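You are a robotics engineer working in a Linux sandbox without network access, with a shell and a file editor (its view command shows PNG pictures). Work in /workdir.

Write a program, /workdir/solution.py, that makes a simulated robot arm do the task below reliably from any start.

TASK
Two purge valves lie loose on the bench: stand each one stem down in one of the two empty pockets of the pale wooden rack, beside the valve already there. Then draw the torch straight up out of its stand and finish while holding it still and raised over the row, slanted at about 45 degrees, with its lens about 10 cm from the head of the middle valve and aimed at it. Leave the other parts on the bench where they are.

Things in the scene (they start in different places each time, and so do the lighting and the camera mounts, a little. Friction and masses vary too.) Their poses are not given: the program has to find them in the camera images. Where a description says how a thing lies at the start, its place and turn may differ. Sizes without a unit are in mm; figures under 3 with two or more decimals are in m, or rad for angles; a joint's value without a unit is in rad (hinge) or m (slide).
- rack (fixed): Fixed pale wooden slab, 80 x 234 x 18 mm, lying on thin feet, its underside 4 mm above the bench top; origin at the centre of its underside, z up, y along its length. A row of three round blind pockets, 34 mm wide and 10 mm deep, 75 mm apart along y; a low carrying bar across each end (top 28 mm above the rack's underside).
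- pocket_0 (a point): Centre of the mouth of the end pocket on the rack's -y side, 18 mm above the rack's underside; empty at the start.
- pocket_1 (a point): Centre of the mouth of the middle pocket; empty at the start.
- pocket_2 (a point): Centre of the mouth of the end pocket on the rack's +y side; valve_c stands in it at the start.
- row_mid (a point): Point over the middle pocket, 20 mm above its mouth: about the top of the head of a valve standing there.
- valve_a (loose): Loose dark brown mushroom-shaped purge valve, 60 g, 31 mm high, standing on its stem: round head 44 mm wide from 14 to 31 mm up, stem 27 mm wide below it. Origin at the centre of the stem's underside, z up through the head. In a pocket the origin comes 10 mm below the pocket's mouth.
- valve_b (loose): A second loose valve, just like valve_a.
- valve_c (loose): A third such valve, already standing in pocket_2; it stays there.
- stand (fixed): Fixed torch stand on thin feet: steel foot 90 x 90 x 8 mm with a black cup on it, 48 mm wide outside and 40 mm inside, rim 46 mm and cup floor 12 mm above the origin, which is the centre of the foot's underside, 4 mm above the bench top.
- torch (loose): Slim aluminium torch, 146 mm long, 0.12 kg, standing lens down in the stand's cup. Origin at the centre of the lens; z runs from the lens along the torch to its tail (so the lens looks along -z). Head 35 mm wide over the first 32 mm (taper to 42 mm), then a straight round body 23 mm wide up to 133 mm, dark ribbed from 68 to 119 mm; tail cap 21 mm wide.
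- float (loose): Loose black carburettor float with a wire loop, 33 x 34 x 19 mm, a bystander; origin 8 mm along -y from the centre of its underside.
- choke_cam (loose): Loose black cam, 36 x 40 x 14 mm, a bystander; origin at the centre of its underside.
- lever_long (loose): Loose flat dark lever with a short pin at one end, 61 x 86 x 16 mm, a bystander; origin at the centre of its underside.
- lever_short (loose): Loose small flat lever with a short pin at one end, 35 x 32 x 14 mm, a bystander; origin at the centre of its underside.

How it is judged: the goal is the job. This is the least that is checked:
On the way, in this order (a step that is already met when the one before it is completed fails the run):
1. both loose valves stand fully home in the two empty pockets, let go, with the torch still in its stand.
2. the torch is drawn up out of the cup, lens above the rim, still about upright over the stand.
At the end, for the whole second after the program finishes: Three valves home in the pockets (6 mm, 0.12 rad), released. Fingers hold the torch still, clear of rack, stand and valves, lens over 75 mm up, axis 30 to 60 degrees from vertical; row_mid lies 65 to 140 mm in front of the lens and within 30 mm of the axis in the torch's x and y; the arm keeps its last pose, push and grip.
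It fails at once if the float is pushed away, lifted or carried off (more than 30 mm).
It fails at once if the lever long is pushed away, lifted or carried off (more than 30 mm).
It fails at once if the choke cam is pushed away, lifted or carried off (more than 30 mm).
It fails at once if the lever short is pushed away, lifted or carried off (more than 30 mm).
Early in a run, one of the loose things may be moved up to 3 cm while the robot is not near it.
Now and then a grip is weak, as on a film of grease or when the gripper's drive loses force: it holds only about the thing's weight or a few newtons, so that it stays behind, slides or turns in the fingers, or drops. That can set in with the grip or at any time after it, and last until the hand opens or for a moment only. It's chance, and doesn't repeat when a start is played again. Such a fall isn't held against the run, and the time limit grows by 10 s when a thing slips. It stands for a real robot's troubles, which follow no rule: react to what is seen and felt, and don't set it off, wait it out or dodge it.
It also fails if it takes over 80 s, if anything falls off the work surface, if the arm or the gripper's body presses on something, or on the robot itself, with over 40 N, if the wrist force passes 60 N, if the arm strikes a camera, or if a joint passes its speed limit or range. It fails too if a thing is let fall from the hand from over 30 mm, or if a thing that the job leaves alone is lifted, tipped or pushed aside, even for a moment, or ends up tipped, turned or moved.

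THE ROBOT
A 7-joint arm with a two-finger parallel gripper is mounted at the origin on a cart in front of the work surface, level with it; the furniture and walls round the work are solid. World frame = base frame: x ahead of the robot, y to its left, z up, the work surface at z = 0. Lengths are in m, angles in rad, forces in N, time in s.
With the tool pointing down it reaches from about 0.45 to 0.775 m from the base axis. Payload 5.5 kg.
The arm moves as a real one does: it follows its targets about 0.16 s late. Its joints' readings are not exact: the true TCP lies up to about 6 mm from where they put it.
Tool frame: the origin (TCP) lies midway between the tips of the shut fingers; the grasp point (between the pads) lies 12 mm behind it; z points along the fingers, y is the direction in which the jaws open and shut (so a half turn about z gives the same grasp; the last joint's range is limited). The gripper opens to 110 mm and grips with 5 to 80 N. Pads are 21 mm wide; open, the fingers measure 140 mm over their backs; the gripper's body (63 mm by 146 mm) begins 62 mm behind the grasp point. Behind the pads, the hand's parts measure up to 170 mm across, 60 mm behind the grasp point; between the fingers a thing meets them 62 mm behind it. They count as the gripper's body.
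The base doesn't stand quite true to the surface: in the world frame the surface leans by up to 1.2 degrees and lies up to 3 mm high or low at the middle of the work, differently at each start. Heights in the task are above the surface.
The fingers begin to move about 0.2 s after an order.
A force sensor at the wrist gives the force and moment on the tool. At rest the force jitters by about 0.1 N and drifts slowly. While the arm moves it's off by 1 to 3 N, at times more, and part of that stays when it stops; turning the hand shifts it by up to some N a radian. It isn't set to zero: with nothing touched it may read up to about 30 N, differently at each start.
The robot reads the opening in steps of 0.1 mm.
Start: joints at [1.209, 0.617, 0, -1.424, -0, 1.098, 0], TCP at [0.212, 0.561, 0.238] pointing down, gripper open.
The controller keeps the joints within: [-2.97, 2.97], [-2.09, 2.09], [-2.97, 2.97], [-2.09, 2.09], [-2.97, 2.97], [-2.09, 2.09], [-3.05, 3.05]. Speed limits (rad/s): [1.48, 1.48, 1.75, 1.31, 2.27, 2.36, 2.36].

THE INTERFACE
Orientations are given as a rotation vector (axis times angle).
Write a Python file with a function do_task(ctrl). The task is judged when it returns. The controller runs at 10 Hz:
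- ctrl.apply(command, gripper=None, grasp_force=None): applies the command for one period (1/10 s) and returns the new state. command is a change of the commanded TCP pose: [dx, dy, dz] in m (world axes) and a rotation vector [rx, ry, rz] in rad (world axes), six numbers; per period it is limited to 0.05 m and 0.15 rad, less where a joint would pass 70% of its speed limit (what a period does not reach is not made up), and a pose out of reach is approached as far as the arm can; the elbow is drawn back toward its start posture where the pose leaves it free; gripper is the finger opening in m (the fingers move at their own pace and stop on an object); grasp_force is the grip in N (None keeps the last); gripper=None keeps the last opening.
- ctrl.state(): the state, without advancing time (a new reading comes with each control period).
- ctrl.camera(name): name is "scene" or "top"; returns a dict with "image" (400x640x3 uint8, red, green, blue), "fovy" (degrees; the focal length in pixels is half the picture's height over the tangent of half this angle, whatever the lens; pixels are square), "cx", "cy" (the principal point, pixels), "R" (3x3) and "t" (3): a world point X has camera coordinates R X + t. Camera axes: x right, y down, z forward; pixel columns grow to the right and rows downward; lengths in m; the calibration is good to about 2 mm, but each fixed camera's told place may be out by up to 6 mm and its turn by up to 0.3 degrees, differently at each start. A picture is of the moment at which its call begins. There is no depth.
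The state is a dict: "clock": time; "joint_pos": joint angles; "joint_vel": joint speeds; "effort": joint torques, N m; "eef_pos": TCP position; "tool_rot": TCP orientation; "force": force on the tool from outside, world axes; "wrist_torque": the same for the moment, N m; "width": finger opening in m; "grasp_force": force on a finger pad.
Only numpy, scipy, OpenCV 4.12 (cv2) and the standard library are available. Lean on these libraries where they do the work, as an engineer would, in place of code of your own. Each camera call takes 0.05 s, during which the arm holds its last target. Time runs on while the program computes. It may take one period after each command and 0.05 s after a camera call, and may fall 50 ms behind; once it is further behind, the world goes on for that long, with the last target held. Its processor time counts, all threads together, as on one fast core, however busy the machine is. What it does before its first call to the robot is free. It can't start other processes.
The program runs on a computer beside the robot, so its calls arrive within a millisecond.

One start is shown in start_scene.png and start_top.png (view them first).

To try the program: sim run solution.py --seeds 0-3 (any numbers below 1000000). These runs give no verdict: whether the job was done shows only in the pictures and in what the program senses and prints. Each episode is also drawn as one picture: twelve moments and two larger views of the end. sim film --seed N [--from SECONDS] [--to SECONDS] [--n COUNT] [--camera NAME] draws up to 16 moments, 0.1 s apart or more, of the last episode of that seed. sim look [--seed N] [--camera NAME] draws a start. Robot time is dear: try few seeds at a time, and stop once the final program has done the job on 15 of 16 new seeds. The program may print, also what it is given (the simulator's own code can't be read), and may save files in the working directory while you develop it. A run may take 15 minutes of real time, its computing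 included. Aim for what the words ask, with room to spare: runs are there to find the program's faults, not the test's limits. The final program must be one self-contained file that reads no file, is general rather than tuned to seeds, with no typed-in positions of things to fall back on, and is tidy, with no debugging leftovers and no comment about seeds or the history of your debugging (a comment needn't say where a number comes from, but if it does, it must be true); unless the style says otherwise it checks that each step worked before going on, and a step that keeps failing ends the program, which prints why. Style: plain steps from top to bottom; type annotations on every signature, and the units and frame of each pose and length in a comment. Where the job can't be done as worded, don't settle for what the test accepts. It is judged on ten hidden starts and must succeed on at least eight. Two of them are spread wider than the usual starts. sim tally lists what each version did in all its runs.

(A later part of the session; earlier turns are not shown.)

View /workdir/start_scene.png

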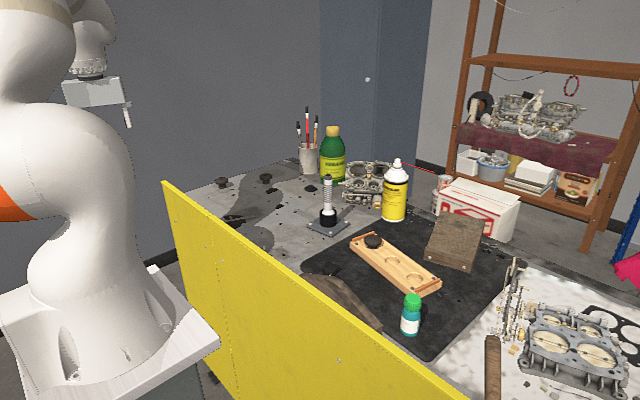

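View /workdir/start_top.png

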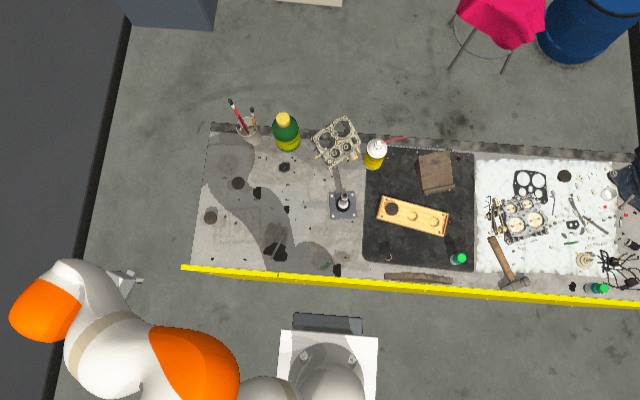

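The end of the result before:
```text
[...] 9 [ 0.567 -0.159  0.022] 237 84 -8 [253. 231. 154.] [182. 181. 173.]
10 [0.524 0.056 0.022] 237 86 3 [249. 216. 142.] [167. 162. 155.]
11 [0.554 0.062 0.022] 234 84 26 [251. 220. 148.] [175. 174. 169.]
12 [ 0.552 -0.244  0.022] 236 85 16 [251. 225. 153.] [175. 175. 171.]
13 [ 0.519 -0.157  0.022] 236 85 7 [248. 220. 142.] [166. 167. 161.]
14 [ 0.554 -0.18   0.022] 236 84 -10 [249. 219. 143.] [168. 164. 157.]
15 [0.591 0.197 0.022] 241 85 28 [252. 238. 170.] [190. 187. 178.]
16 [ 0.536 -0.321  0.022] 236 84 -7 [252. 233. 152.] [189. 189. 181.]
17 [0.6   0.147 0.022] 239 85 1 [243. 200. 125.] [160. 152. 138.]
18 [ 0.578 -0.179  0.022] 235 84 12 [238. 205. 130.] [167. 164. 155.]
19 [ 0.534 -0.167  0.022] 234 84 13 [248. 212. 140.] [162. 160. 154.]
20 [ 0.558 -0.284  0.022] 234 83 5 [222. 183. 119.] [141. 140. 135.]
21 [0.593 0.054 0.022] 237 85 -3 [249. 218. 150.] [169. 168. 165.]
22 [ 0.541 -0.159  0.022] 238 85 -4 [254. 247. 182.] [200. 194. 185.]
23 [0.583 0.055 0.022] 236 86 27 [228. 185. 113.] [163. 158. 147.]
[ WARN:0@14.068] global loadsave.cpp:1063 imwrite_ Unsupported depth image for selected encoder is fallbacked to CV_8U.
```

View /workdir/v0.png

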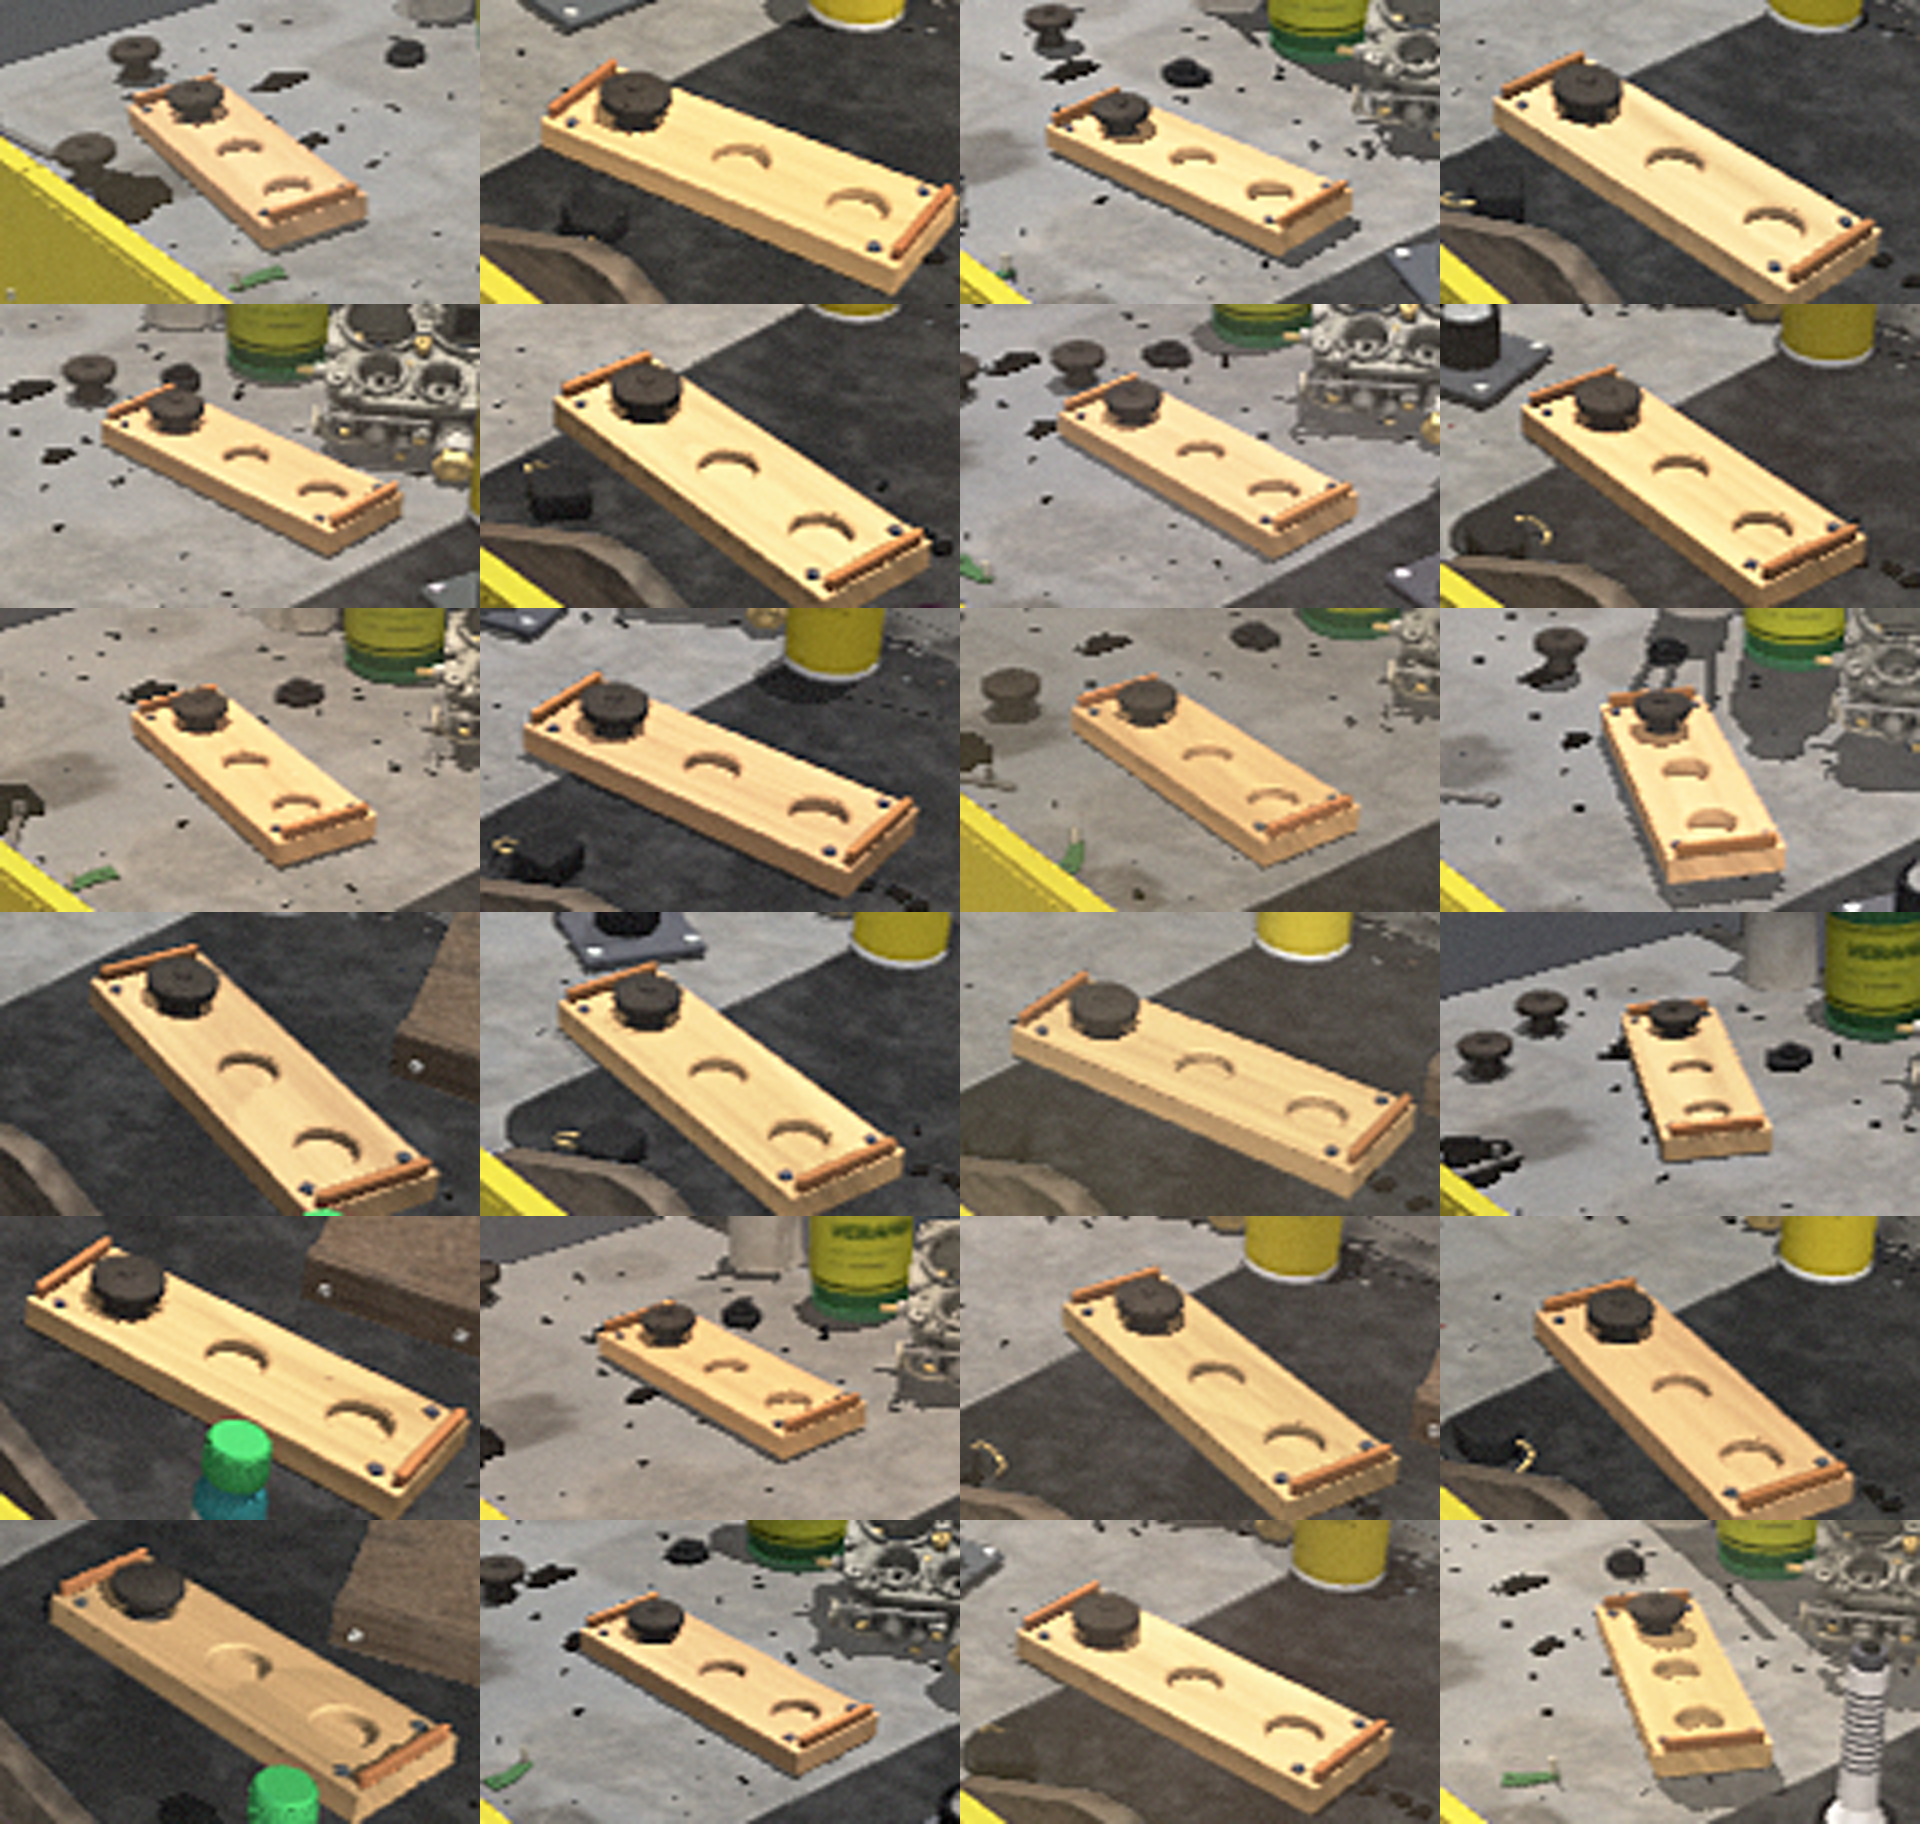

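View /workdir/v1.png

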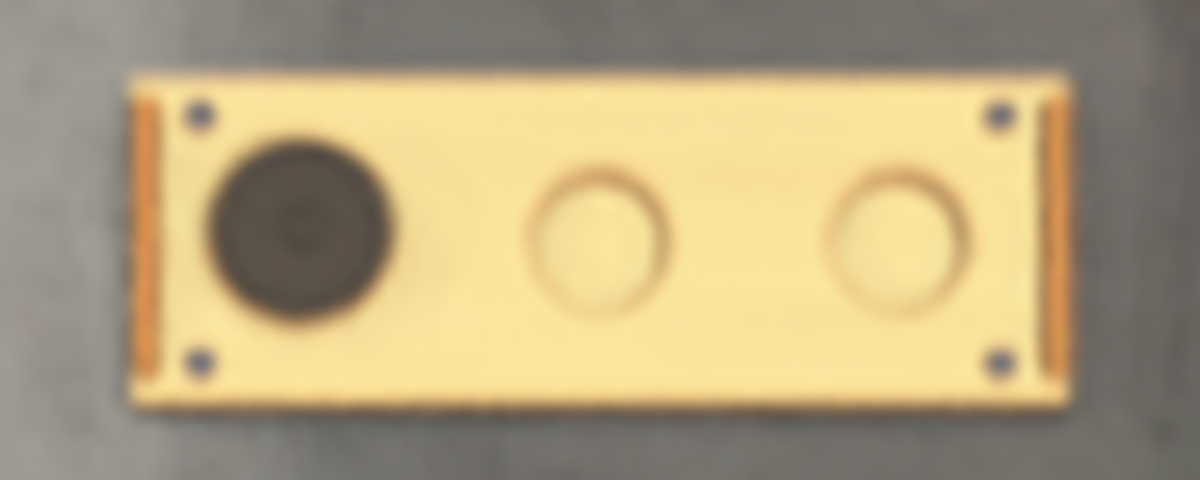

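```bash
cd /workdir; cat > vis.py <<'E'
from __future__ import annotations

from dataclasses import dataclass
from typing import Any, Callable, Sequence

import cv2
import numpy as np
from scipy.spatial.transform import Rotation

Array = np.ndarray
UP = np.array([0.0, 0.0, 1.0])

# Sizes in m. Heights are above the bench top unless they say otherwise.
RACK_TOP = 0.022
POCKET_PITCH = 0.075
POCKET_DEPTH = 0.010
VALVE_HEIGHT = 0.031
HEAD_RADIUS = 0.022
STEM_RADIUS = 0.0135
STAND_PLATE_TOP = 0.012
CUP_FLOOR = 0.016
CUP_RIM = 0.050
TORCH_LENGTH = 0.146

# The part of the bench that is searched, world frame, m.
SEARCH_X = (0.30, 0.82)
SEARCH_Y = (-0.52, 0.56)


class StepFailed(Exception):
    """A step did not work; the message says why."""


# ---------------------------------------------------------------- pictures

class View:
    """One picture with its camera's calibration."""

    def __init__(self, ctrl: Any, name: str) -> None:
        shot = ctrl.camera(name)
        self.image = shot["image"].astype(np.float32)
        self.rot = np.array(shot["R"])  # world axes to camera axes
        self.eye = -self.rot.T @ np.array(shot["t"])  # world frame, m
        self.focal = self.image.shape[0] / 2 / np.tan(np.radians(shot["fovy"]) / 2)  # pixels
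        self.centre = np.array([shot["cx"], shot["cy"]])  # pixels

    def project(self, points: Array) -> Array:
        """Pixels of world points (m)."""
        local = (points - self.eye) @ self.rot.T
        return self.focal * local[..., :2] / local[..., 2:] + self.centre

    def at_height(self, pixel: Array, z: float) -> Array:
        """The world point (m) at height z that is seen at a pixel."""
        ray = self.rot.T @ np.append((pixel - self.centre) / self.focal, 1.0)
        return self.eye + ray * (z - self.eye[2]) / ray[2]

    def plan(self, z: float, cell: float) -> tuple[Array, Array]:
        """The bench resampled at height z in square cells (m), and each cell's world point (m)."""
        x, y = np.meshgrid(np.arange(*SEARCH_X, cell), np.arange(*SEARCH_Y, cell), indexing="ij")
        points = np.stack([x, y, np.full_like(x, z)], axis=-1)
        return sample(self.image, self.project(points)), points


def sample(image: Array, pixels: Array) -> Array:
    """Image values at a 2-D array of fractional pixels."""
    return cv2.remap(image, pixels.astype(np.float32), None, cv2.INTER_LINEAR, borderMode=cv2.BORDER_REPLICATE)


def brightness(image: Array) -> Array:
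    return (image[..., 0] + image[..., 1] + image[..., 2]) / 3


def warmth(image: Array) -> Array:
    """Red minus blue: high on wood, lit or shaded, and low on grey and black things."""
    return image[..., 0] - image[..., 2]


def flat(angle: float) -> Array:
    """The horizontal unit vector at an azimuth (rad, world frame)."""
    return np.array([np.cos(angle), np.sin(angle), 0.0])


def azimuth(vector: Array) -> float:
    """The azimuth (rad) of a vector in the world frame."""
    return float(np.arctan2(vector[1], vector[0]))


def box(origin: Array, rot: Array, low: Sequence[float], high: Sequence[float]) -> Array:
    """World corners (m) of a box that spans low to high (m) in the frame (origin, rot)."""
    corners = np.array(np.meshgrid(*zip(low, high))).reshape(3, -1).T
    return origin + corners @ rot.T


def rings(origin: Array, axis: Array, profile: Sequence[tuple[float, float]]) -> Array:
    """World points (m) of a round part, given as (distance along the axis, radius) pairs in m."""
    u = np.cross(axis, np.eye(3)[np.argmin(np.abs(axis))])
    u /= np.linalg.norm(u)
    turn = np.linspace(0, 2 * np.pi, 24, endpoint=False)[:, None]
    circle = np.cos(turn) * u + np.sin(turn) * np.cross(axis, u)
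    return np.vstack([origin + along * axis + radius * circle for along, radius in profile])


def outline(view: View, parts: list[Array], hidden_by: Sequence[Array] = ()) -> tuple[Array, Array]:
    """Pixels along the silhouette of some convex parts (world points, m), and its outward normals."""
    hulls = []
    for part in [*parts, *hidden_by]:
        corner = cv2.convexHull(view.project(part).astype(np.float32))[:, 0].astype(float)
        side = np.roll(corner, -1, axis=0) - corner
        length = np.linalg.norm(side, axis=1) + 1e-9
        hulls.append((corner, side, length, side[:, ::-1] * [1, -1] / length[:, None]))
    pixels, normals = [], []
    for i, (corner, side, length, normal) in enumerate(hulls[:len(parts)]):
        ends = np.cumsum(length)
        walk = np.arange(0.4, ends[-1], 0.8)
        k = np.searchsorted(ends, walk)
        along = corner[k] + side[k] * (1 - (ends[k] - walk) / length[k])[:, None]
        seen = np.ones(len(k), bool)
        for j, (other_corner, _, _, other_normal) in enumerate(hulls):
            if j != i:
                outside = along @ other_normal.T - np.sum(other_corner * other_normal, axis=1)
                seen &= outside.max(axis=1) > (0.3 if j < len(parts) else 1.0)
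        pixels.append(along[seen])
        normals.append(normal[k][seen])
    return np.vstack(pixels), np.vstack(normals)


def edge_steps(feature: Array, pixels: Array, normals: Array) -> Array:
    """How much a feature image rises outward across an outline, at each of its pixels."""
    return sample(feature, pixels + 0.8 * normals) - sample(feature, pixels - 0.8 * normals)


def best_shift(score: Callable[[Array], Array], reach: float) -> tuple[Array, float]:
    """The picture shift (pixels) within reach that scores best, and its score."""
    best = np.zeros(2)
    for span, pitch in ((reach, 0.5), (0.5, 0.1)):
        steps = np.arange(-span, span + 1e-6, pitch)
        shifts = best + np.stack(np.meshgrid(steps, steps), axis=-1).reshape(-1, 2)
        scores = score(shifts[:, None])
        best = shifts[np.argmax(scores)]
    return best, float(scores.max())


def match_outline(feature: Array, shape: tuple[Array, Array], reach: float, full: float) -> tuple[Array, float]:
    """Shift (pixels) that lays an outline on a thing where the feature is low, and the fit from 0 to 1.

    full is the rise of the feature that counts as a clear edge.
    """
    pixels, normals = shape
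    return best_shift(lambda shifts: np.tanh(edge_steps(feature, pixels + shifts, normals) / full).mean(axis=1), reach)


def peaks(score: Array, count: int, apart: int) -> list[tuple[int, int]]:
    """Cells of the highest scores, more than some cells apart, best first."""
    score = score.copy()
    found = []
    for _ in range(count):
        row, column = np.unravel_index(np.argmax(score), score.shape)
        found.append((row, column))
        cv2.circle(score, (int(column), int(row)), apart, float(score.min()), -1)
    return found


def shifted(plan: Array, offset: Array) -> Array:
    """A plan in which each cell holds the value that lies at an offset (cells along x, y) from it."""
    move = np.array([[1, 0, -offset[1]], [0, 1, -offset[0]]], np.float32)
    return cv2.warpAffine(plan, move, plan.shape[1::-1], borderMode=cv2.BORDER_REPLICATE)


# ---------------------------------------------------------------- finding things

def valve_parts(origin: Array, axis: Array = UP) -> list[Array]:
    """Head and stem of a valve whose stem's underside is at origin (world frame, m)."""
    return [rings(origin, axis, [(0.018, 0.019), (0.022, 0.0215), (0.029, 0.0215)]),
            rings(origin, axis, [(0.0, 0.013), (0.018, 0.013)])]


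def fit_rack(view: View, middle: Array, heading: float) -> Array:
    """Pixels of the mouths of pockets 0, 1 and 2, from the rack's silhouette.

    middle is about the middle pocket's mouth (world frame, m) and heading the azimuth of the row (rad).
    """
    row = flat(heading)
    rot = np.column_stack([np.cross(row, UP), row, UP])
    wood = [box(middle, rot, (-0.040, -0.117, -0.018), (0.040, 0.117, 0.0)),
            box(middle, rot, (-0.035, 0.110, 0.0), (0.035, 0.117, 0.010)),
            box(middle, rot, (-0.035, -0.117, 0.0), (0.035, -0.110, 0.010))]
    pixels, normals = outline(view, wood, valve_parts(middle + POCKET_PITCH * row - POCKET_DEPTH * UP))
    feature = -warmth(view.image)
    shift, fit = match_outline(feature, (pixels, normals), 10.0, 30.0)
    if fit < 0.4:
        raise StepFailed("the rack's outline is not clear in the picture")

    # An affine warp of the outline takes up the bench's lean and the camera's errors.
    centre = view.project(middle)
    basis = np.column_stack([np.ones(len(pixels)), (pixels - centre) / 40])
    design = np.hstack([basis * normals[:, :1], basis * normals[:, 1:]])
    warp = np.array([shift[0], 0, 0, shift[1], 0, 0])
    prior = np.diag([0, 0.5, 0.5, 0, 0.5, 0.5])
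    for reach in (3.0, 2.0, 1.5, 1.5):
        offsets = np.arange(-reach, reach + 0.01, 0.1)
        moved = pixels + basis @ warp.reshape(2, 3).T
        steps = edge_steps(feature, moved + offsets[:, None, None] * normals, normals)
        crest = np.maximum(steps - 0.6 * steps.max(axis=0), 0) + 1e-6
        miss = offsets @ crest / crest.sum(axis=0)
        weight = np.clip(steps.max(axis=0) / 30, 0, 1) / (1 + (3 * miss / reach) ** 2)
        warp += np.linalg.solve(design.T * weight @ design + prior, design.T @ (weight * miss) - prior @ warp)
    mouths = view.project(middle + np.outer([-1, 0, 1], POCKET_PITCH * row))
    return mouths + np.column_stack([np.ones(3), (mouths - centre) / 40]) @ warp.reshape(2, 3).T


def find_pockets(top: View, scene: View) -> tuple[Array, Array]:
    """Mouths of pockets 0, 1 and 2 as the top and as the scene camera place them (world frame, m)."""
    cell = 0.003
    plan, points = top.plan(RACK_TOP, cell)
    red, blue = plan[..., 0], plan[..., 2]
    wood = ((red - blue > 0.2 * red) & (blue > 0.35 * red)) * np.clip(red / 200, 0, 1)
    dark = brightness(plan)
    offset = np.stack(np.mgrid[-48:49, -48:49], axis=-1) * cell
    best = (0.0, np.zeros(3), 0.0)
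    for heading in np.radians(np.arange(0, 180, 6)):
        along, across = np.abs(offset @ flat(heading)[:2]), np.abs(offset @ flat(heading + np.pi / 2)[:2])
        slab = (along < 0.117) & (across < 0.040)
        border = (along < 0.132) & (across < 0.055) & ~slab
        score = cv2.filter2D(wood.astype(np.float32), -1, slab / slab.sum() - border / border.sum())
        if score.max() > best[0]:
            best = (score.max(), points[peaks(score, 1, 1)[0]], heading)
    fit, middle, heading = best
    if fit < 0.4:
        raise StepFailed("the rack is not in the top picture")
    ends = top.project(middle + 0.015 * UP + np.outer([-1, 1], POCKET_PITCH * flat(heading)))
    dark = sample(cv2.blur(brightness(top.image), (7, 7)), ends[None])[0]
    if dark[0] < dark[1]:  # pocket 2 is the end that holds a valve
        heading += np.pi
    for _ in range(2):
        from_top = np.array([top.at_height(p, RACK_TOP) for p in fit_rack(top, middle, heading)])
        middle, heading = from_top[1], azimuth(from_top[2] - from_top[0])
    return from_top, np.array([scene.at_height(p, RACK_TOP) for p in fit_rack(scene, middle, heading)])


def find_valves(top: View, pockets: Array) -> list[tuple[float, Array]]:
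    """Round 44 mm heads off the rack, likeliest first: (fit from 0 to 1, centre of the head's top in world m)."""
    cell = 0.003
    plan, points = top.plan(0.026, cell)
    light, warm = brightness(plan), warmth(plan)
    disc = cv2.getStructuringElement(cv2.MORPH_ELLIPSE, (11, 11)).astype(np.float32)
    disc /= disc.sum()
    inner_light, inner_warm = cv2.filter2D(light, -1, disc), cv2.filter2D(warm, -1, disc)
    soft_warm = cv2.blur(warm, (2, 2))
    roundness = np.zeros_like(light)
    for angle in np.linspace(0, 2 * np.pi, 20, endpoint=False):
        ray = flat(angle)[:2] / cell
        inside = np.abs(shifted(light, 0.017 * ray) - inner_light)
        outside = np.abs(shifted(light, 0.027 * ray) - inner_light)
        outside += np.abs(shifted(soft_warm, 0.027 * ray) - inner_warm)
        roundness += np.clip((outside - 2 * inside) / (0.25 * inner_light + 5), -1, 1) / 20

    # The valve in the rack shows what colour a valve has in this light.
    patch = top.project(pockets[2] + 0.02 * UP) + np.stack(np.mgrid[-3:4, -3:4], axis=-1)
    colour = sample(top.image, patch).mean(axis=(0, 1))
    tint = inner_warm / (inner_light + 1) - warmth(colour) / brightness(colour)
    shade = np.log((inner_light + 1) / brightness(colour))
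    score = roundness * np.exp(-(tint / 0.2) ** 2 - (np.maximum(shade, 0) / 0.6) ** 2 - (shade / 2) ** 2)
    for pocket in pockets:
        score[np.linalg.norm((points - pocket)[..., :2], axis=-1) < 0.02] = 0
    found = []
    for peak in peaks(score.astype(np.float32), 4, 12):
        origin = points[peak] * [1, 1, 0]
        pixels, normals = outline(top, valve_parts(origin))
        shift, _ = best_shift(lambda shifts: np.tanh(np.abs(
            edge_steps(brightness(top.image), pixels + shifts, normals)) / 50).mean(axis=1), 1.0)
        head = top.at_height(top.project(origin + VALVE_HEIGHT * UP) + shift, VALVE_HEIGHT)
        found.append((float(score[peak]), head))
    return found


def torch_parts(lens: Array, axis: Array) -> list[Array]:
    """Head, body and tail cap of the torch, from its lens (world frame, m) and the unit vector to its tail."""
    return [rings(lens, axis, [(0.0, 0.0175), (0.032, 0.0175), (0.042, 0.0115)]),
            rings(lens, axis, [(0.042, 0.0115), (0.133, 0.0115), (TORCH_LENGTH, 0.0105)])]


def find_stand(top: View) -> list[tuple[float, Array]]:
    """The middle of the stand's foot (world frame, m): four white screws round a black cup."""
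    cell = 0.003
    plan, points = top.plan(STAND_PLATE_TOP, cell)
    light = brightness(plan)
    spots = np.clip(cv2.morphologyEx(plan.min(axis=-1), cv2.MORPH_TOPHAT, np.ones((6, 6))) / 70, 0, 1)
    spots = cv2.GaussianBlur(spots, (0, 0), 0.7)
    busy = np.clip(cv2.morphologyEx(light, cv2.MORPH_GRADIENT, np.ones((2, 2))) / 40, 0, 1)
    score = np.full_like(light, -1)
    for turn in np.radians(np.arange(0, 90, 5)):
        sides = turn + np.arange(4) * np.pi / 2
        screws = [shifted(spots, 0.051 / cell * flat(a + np.pi / 4)) for a in sides]
        plate = [shifted(busy, 0.039 / cell * flat(a + b)) for a in sides for b in (-0.35, 0.35)]
        three = (np.sum(screws, axis=0) - 0.7 * np.min(screws, axis=0)) / 3.3  # the torch may hide one
        score = np.maximum(score, three - 0.7 * np.mean(plate, axis=0))
    cup = np.mean([shifted(cv2.erode(light, np.ones((3, 3))), 0.022 / cell * flat(a))
                   for a in np.linspace(0, 2 * np.pi, 12, endpoint=False)], axis=0)
    score *= np.clip((130 - cup) / 70, 0, 1)
    return [(float(score[p]), points[p]) for p in peaks(score, 2, 12)]
E
cat > tv.py <<'E'
import vis,time,glob,pickle,cv2,numpy as np,sys
from vis import *
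np.set_printoptions(precision=1,suppress=True,linewidth=200)
class C:
    def __init__(s,f): s.d=pickle.load(open(f,'rb'))
    def camera(s,n): return s.d['cams'][n][0]
A=[];B=[]
for f in sorted(glob.glob('data/s*.pkl')):
    c=C(f);t=View(c,'top');s=View(c,'scene');t0=time.process_time()
    pt,ps=find_pockets(t,s);t1=time.process_time();vs=find_valves(t,pt);t2=time.process_time();st=find_stand(t);t3=time.process_time()
    print(f[6:9],'%.2f %.2f %.2f'%(t1-t0,t2-t1,t3-t2),(ps-pt)[:,:2].ravel()*1e3,'%.1f'%(np.linalg.norm(pt[2]-pt[0])*1e3),'V',['%.2f'%v[0] for v in vs],'S',['%.2f'%v[0] for v in st],st[0][1][:2]*1e3)
    def dr(im,v,o,z,P,col):
        for p in v.project(P): cv2.circle(im,tuple(((p-o+.5)*z).astype(int)),1,col,-1)
    o=np.array([170,100]);im=cv2.resize(t.image[100:300,170:490],None,fx=1.5,fy=1.5,interpolation=cv2.INTER_CUBIC)
    for i,v in enumerate(vs[:3]): dr(im,t,o,1.5,rings(v[1],UP,[(0,.027)]),(0,255,0) if i<2 else (255,0,0))
    dr(im,t,o,1.5,rings(st[0][1],UP,[(0,.051)]),(0,255,255));A.append(im)
    o=s.project(ps[1]).astype(int)-[40,25];im=cv2.resize(s.image[o[1]:o[1]+50,o[0]:o[0]+80],None,fx=6,fy=6,interpolation=cv2.INTER_CUBIC)
    for p in ps[:2]: dr(im,s,o,6,rings(p,UP,[(0,.019)]),(0,0,255))
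    B.append(im)
for n,L in(('v0',A),('v1',B)): cv2.imwrite(n+'.png',np.vstack([np.hstack(L[i:i+4]) for i in range(0,24,4)])[...,::-1].clip(0,255).astype('u1'))
E
OMP_NUM_THREADS=1 OPENBLAS_NUM_THREADS=1 python3 tv.py
```

View /workdir/v0.png

View /workdir/v1.png

```text
000 0.61 0.07 0.18 [ 3.9 10.7  5.2 13.5  6.6 16.6] 150.0 V ['1.00', '0.91', '0.88', '0.85'] S ['0.81', '0.51'] [ 546. -235.]
001 0.61 0.05 0.12 [ 5.7 -9.4  5.8 -8.5  5.9 -7.6] 147.4 V ['1.00', '1.00', '0.81', '0.80'] S ['0.75', '0.44'] [615.  50.]
002 0.55 0.05 0.12 [-9.4  2.4 -8.1  3.7 -6.8  5.2] 150.1 V ['0.95', '0.89', '0.71', '0.70'] S ['0.79', '0.66'] [ 618. -154.]
003 0.59 0.05 0.11 [-7.1  0.3 -7.1 -0.2 -7.2 -0.8] 148.3 V ['1.00', '1.00', '0.88', '0.80'] S ['0.77', '0.45'] [531. 164.]
004 0.60 0.08 0.15 [4.1 4.5 3.3 4.2 2.5 3.8] 149.9 V ['1.00', '1.00', '0.76', '0.68'] S ['0.76', '0.50'] [ 639. -187.]
005 0.61 0.05 0.13 [-2.9 -6.5 -2.5 -6.1 -2.1 -5.7] 147.9 V ['1.00', '1.00', '0.73', '0.73'] S ['0.67', '0.43'] [672. 119.]
006 0.58 0.05 0.11 [ 4.9 11.   5.2 11.7  5.6 12.5] 150.1 V ['0.99', '0.96', '0.68', '0.67'] S ['0.81', '0.58'] [ 624. -193.]
007 0.55 0.05 0.11 [-10.5  -5.8  -9.1  -5.6  -7.8  -5.1] 149.2 V ['1.00', '0.99', '0.82', '0.76'] S ['0.77', '0.43'] [543.  50.]
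008 0.54 0.05 0.12 [4.5 2.4 4.3 1.8 4.  1.2] 149.7 V ['1.00', '1.00', '0.79', '0.79'] S ['0.81', '0.48'] [ 573. -184.]
009 0.57 0.05 0.11 [-5.5  3.4 -6.   4.3 -6.4  5.1] 148.5 V ['1.00', '1.00', '0.78', '0.69'] S ['0.77', '0.49'] [642. 113.]
010 0.55 0.05 0.12 [ 8.4  8.7  9.1 10.4  9.9 12.2] 149.8 V ['0.98', '0.92', '0.82', '0.75'] S ['0.82', '0.53'] [ 558. -286.]
011 0.56 0.06 0.12 [-3.3 -7.2 -3.7 -8.3 -4.2 -9.5] 148.9 V ['0.99', '0.97', '0.73', '0.72'] S ['0.74', '0.51'] [ 558. -175.]
012 0.59 0.05 0.11 [ 2.6 -2.4  2.  -2.5  1.4 -2.8] 149.0 V ['1.00', '1.00', '0.77', '0.76'] S ['0.76', '0.41'] [546.  89.]
013 0.65 0.07 0.15 [-5.6 -1.  -5.4 -1.  -5.2 -0.9] 149.7 V ['0.96', '0.83', '0.83', '0.82'] S ['0.69', '0.33'] [612.  32.]
014 0.60 0.05 0.12 [3.5 1.6 2.9 2.3 2.2 2.8] 148.3 V ['1.00', '1.00', '0.88', '0.78'] S ['0.76', '0.38'] [618. 155.]
015 0.55 0.05 0.12 [ 1.8 -8.6  3.8 -6.2  5.9 -3.6] 148.2 V ['0.98', '0.96', '0.74', '0.72'] S ['0.67', '0.48'] [ 540. -283.]
016 0.62 0.06 0.12 [ 7.7 11.6  7.3 12.7  6.9 13.7] 147.9 V ['1.00', '0.98', '0.78', '0.76'] S ['0.74', '0.51'] [567. -25.]
017 0.53 0.06 0.12 [ 8.   7.2  9.   8.8 10.  10.6] 150.2 V ['0.97', '0.94', '0.71', '0.70'] S ['0.83', '0.53'] [ 531. -193.]
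018 0.58 0.06 0.12 [ 0.3 -9.7  0.9 -9.6  1.5 -9.4] 149.2 V ['1.00', '1.00', '0.88', '0.86'] S ['0.81', '0.38'] [558. 146.]
019 0.58 0.06 0.14 [-15.7 -11.8 -15.5 -12.1 -15.3 -12.3] 148.6 V ['0.90', '0.88', '0.80', '0.72'] S ['0.72', '0.40'] [474. 230.]
020 0.64 0.06 0.12 [ 8.6 10.2  8.  11.1  7.3 11.8] 148.6 V ['0.92', '0.89', '0.87', '0.74'] S ['0.66', '0.41'] [582. 122.]
021 0.55 0.05 0.11 [5.  8.4 4.7 8.4 4.3 8.4] 151.5 V ['0.97', '0.89', '0.72', '0.69'] S ['0.74', '0.54'] [ 579. -205.]
022 0.59 0.06 0.12 [-7.6 -0.7 -7.8 -1.5 -8.1 -2.3] 149.0 V ['0.99', '0.96', '0.82', '0.76'] S ['0.78', '0.42'] [516.  86.]
023 0.58 0.07 0.14 [ 2.5 10.3  2.5 10.8  2.5 11.4] 149.9 V ['0.97', '0.88', '0.84', '0.78'] S ['0.75', '0.53'] [ 516. -193.]
```

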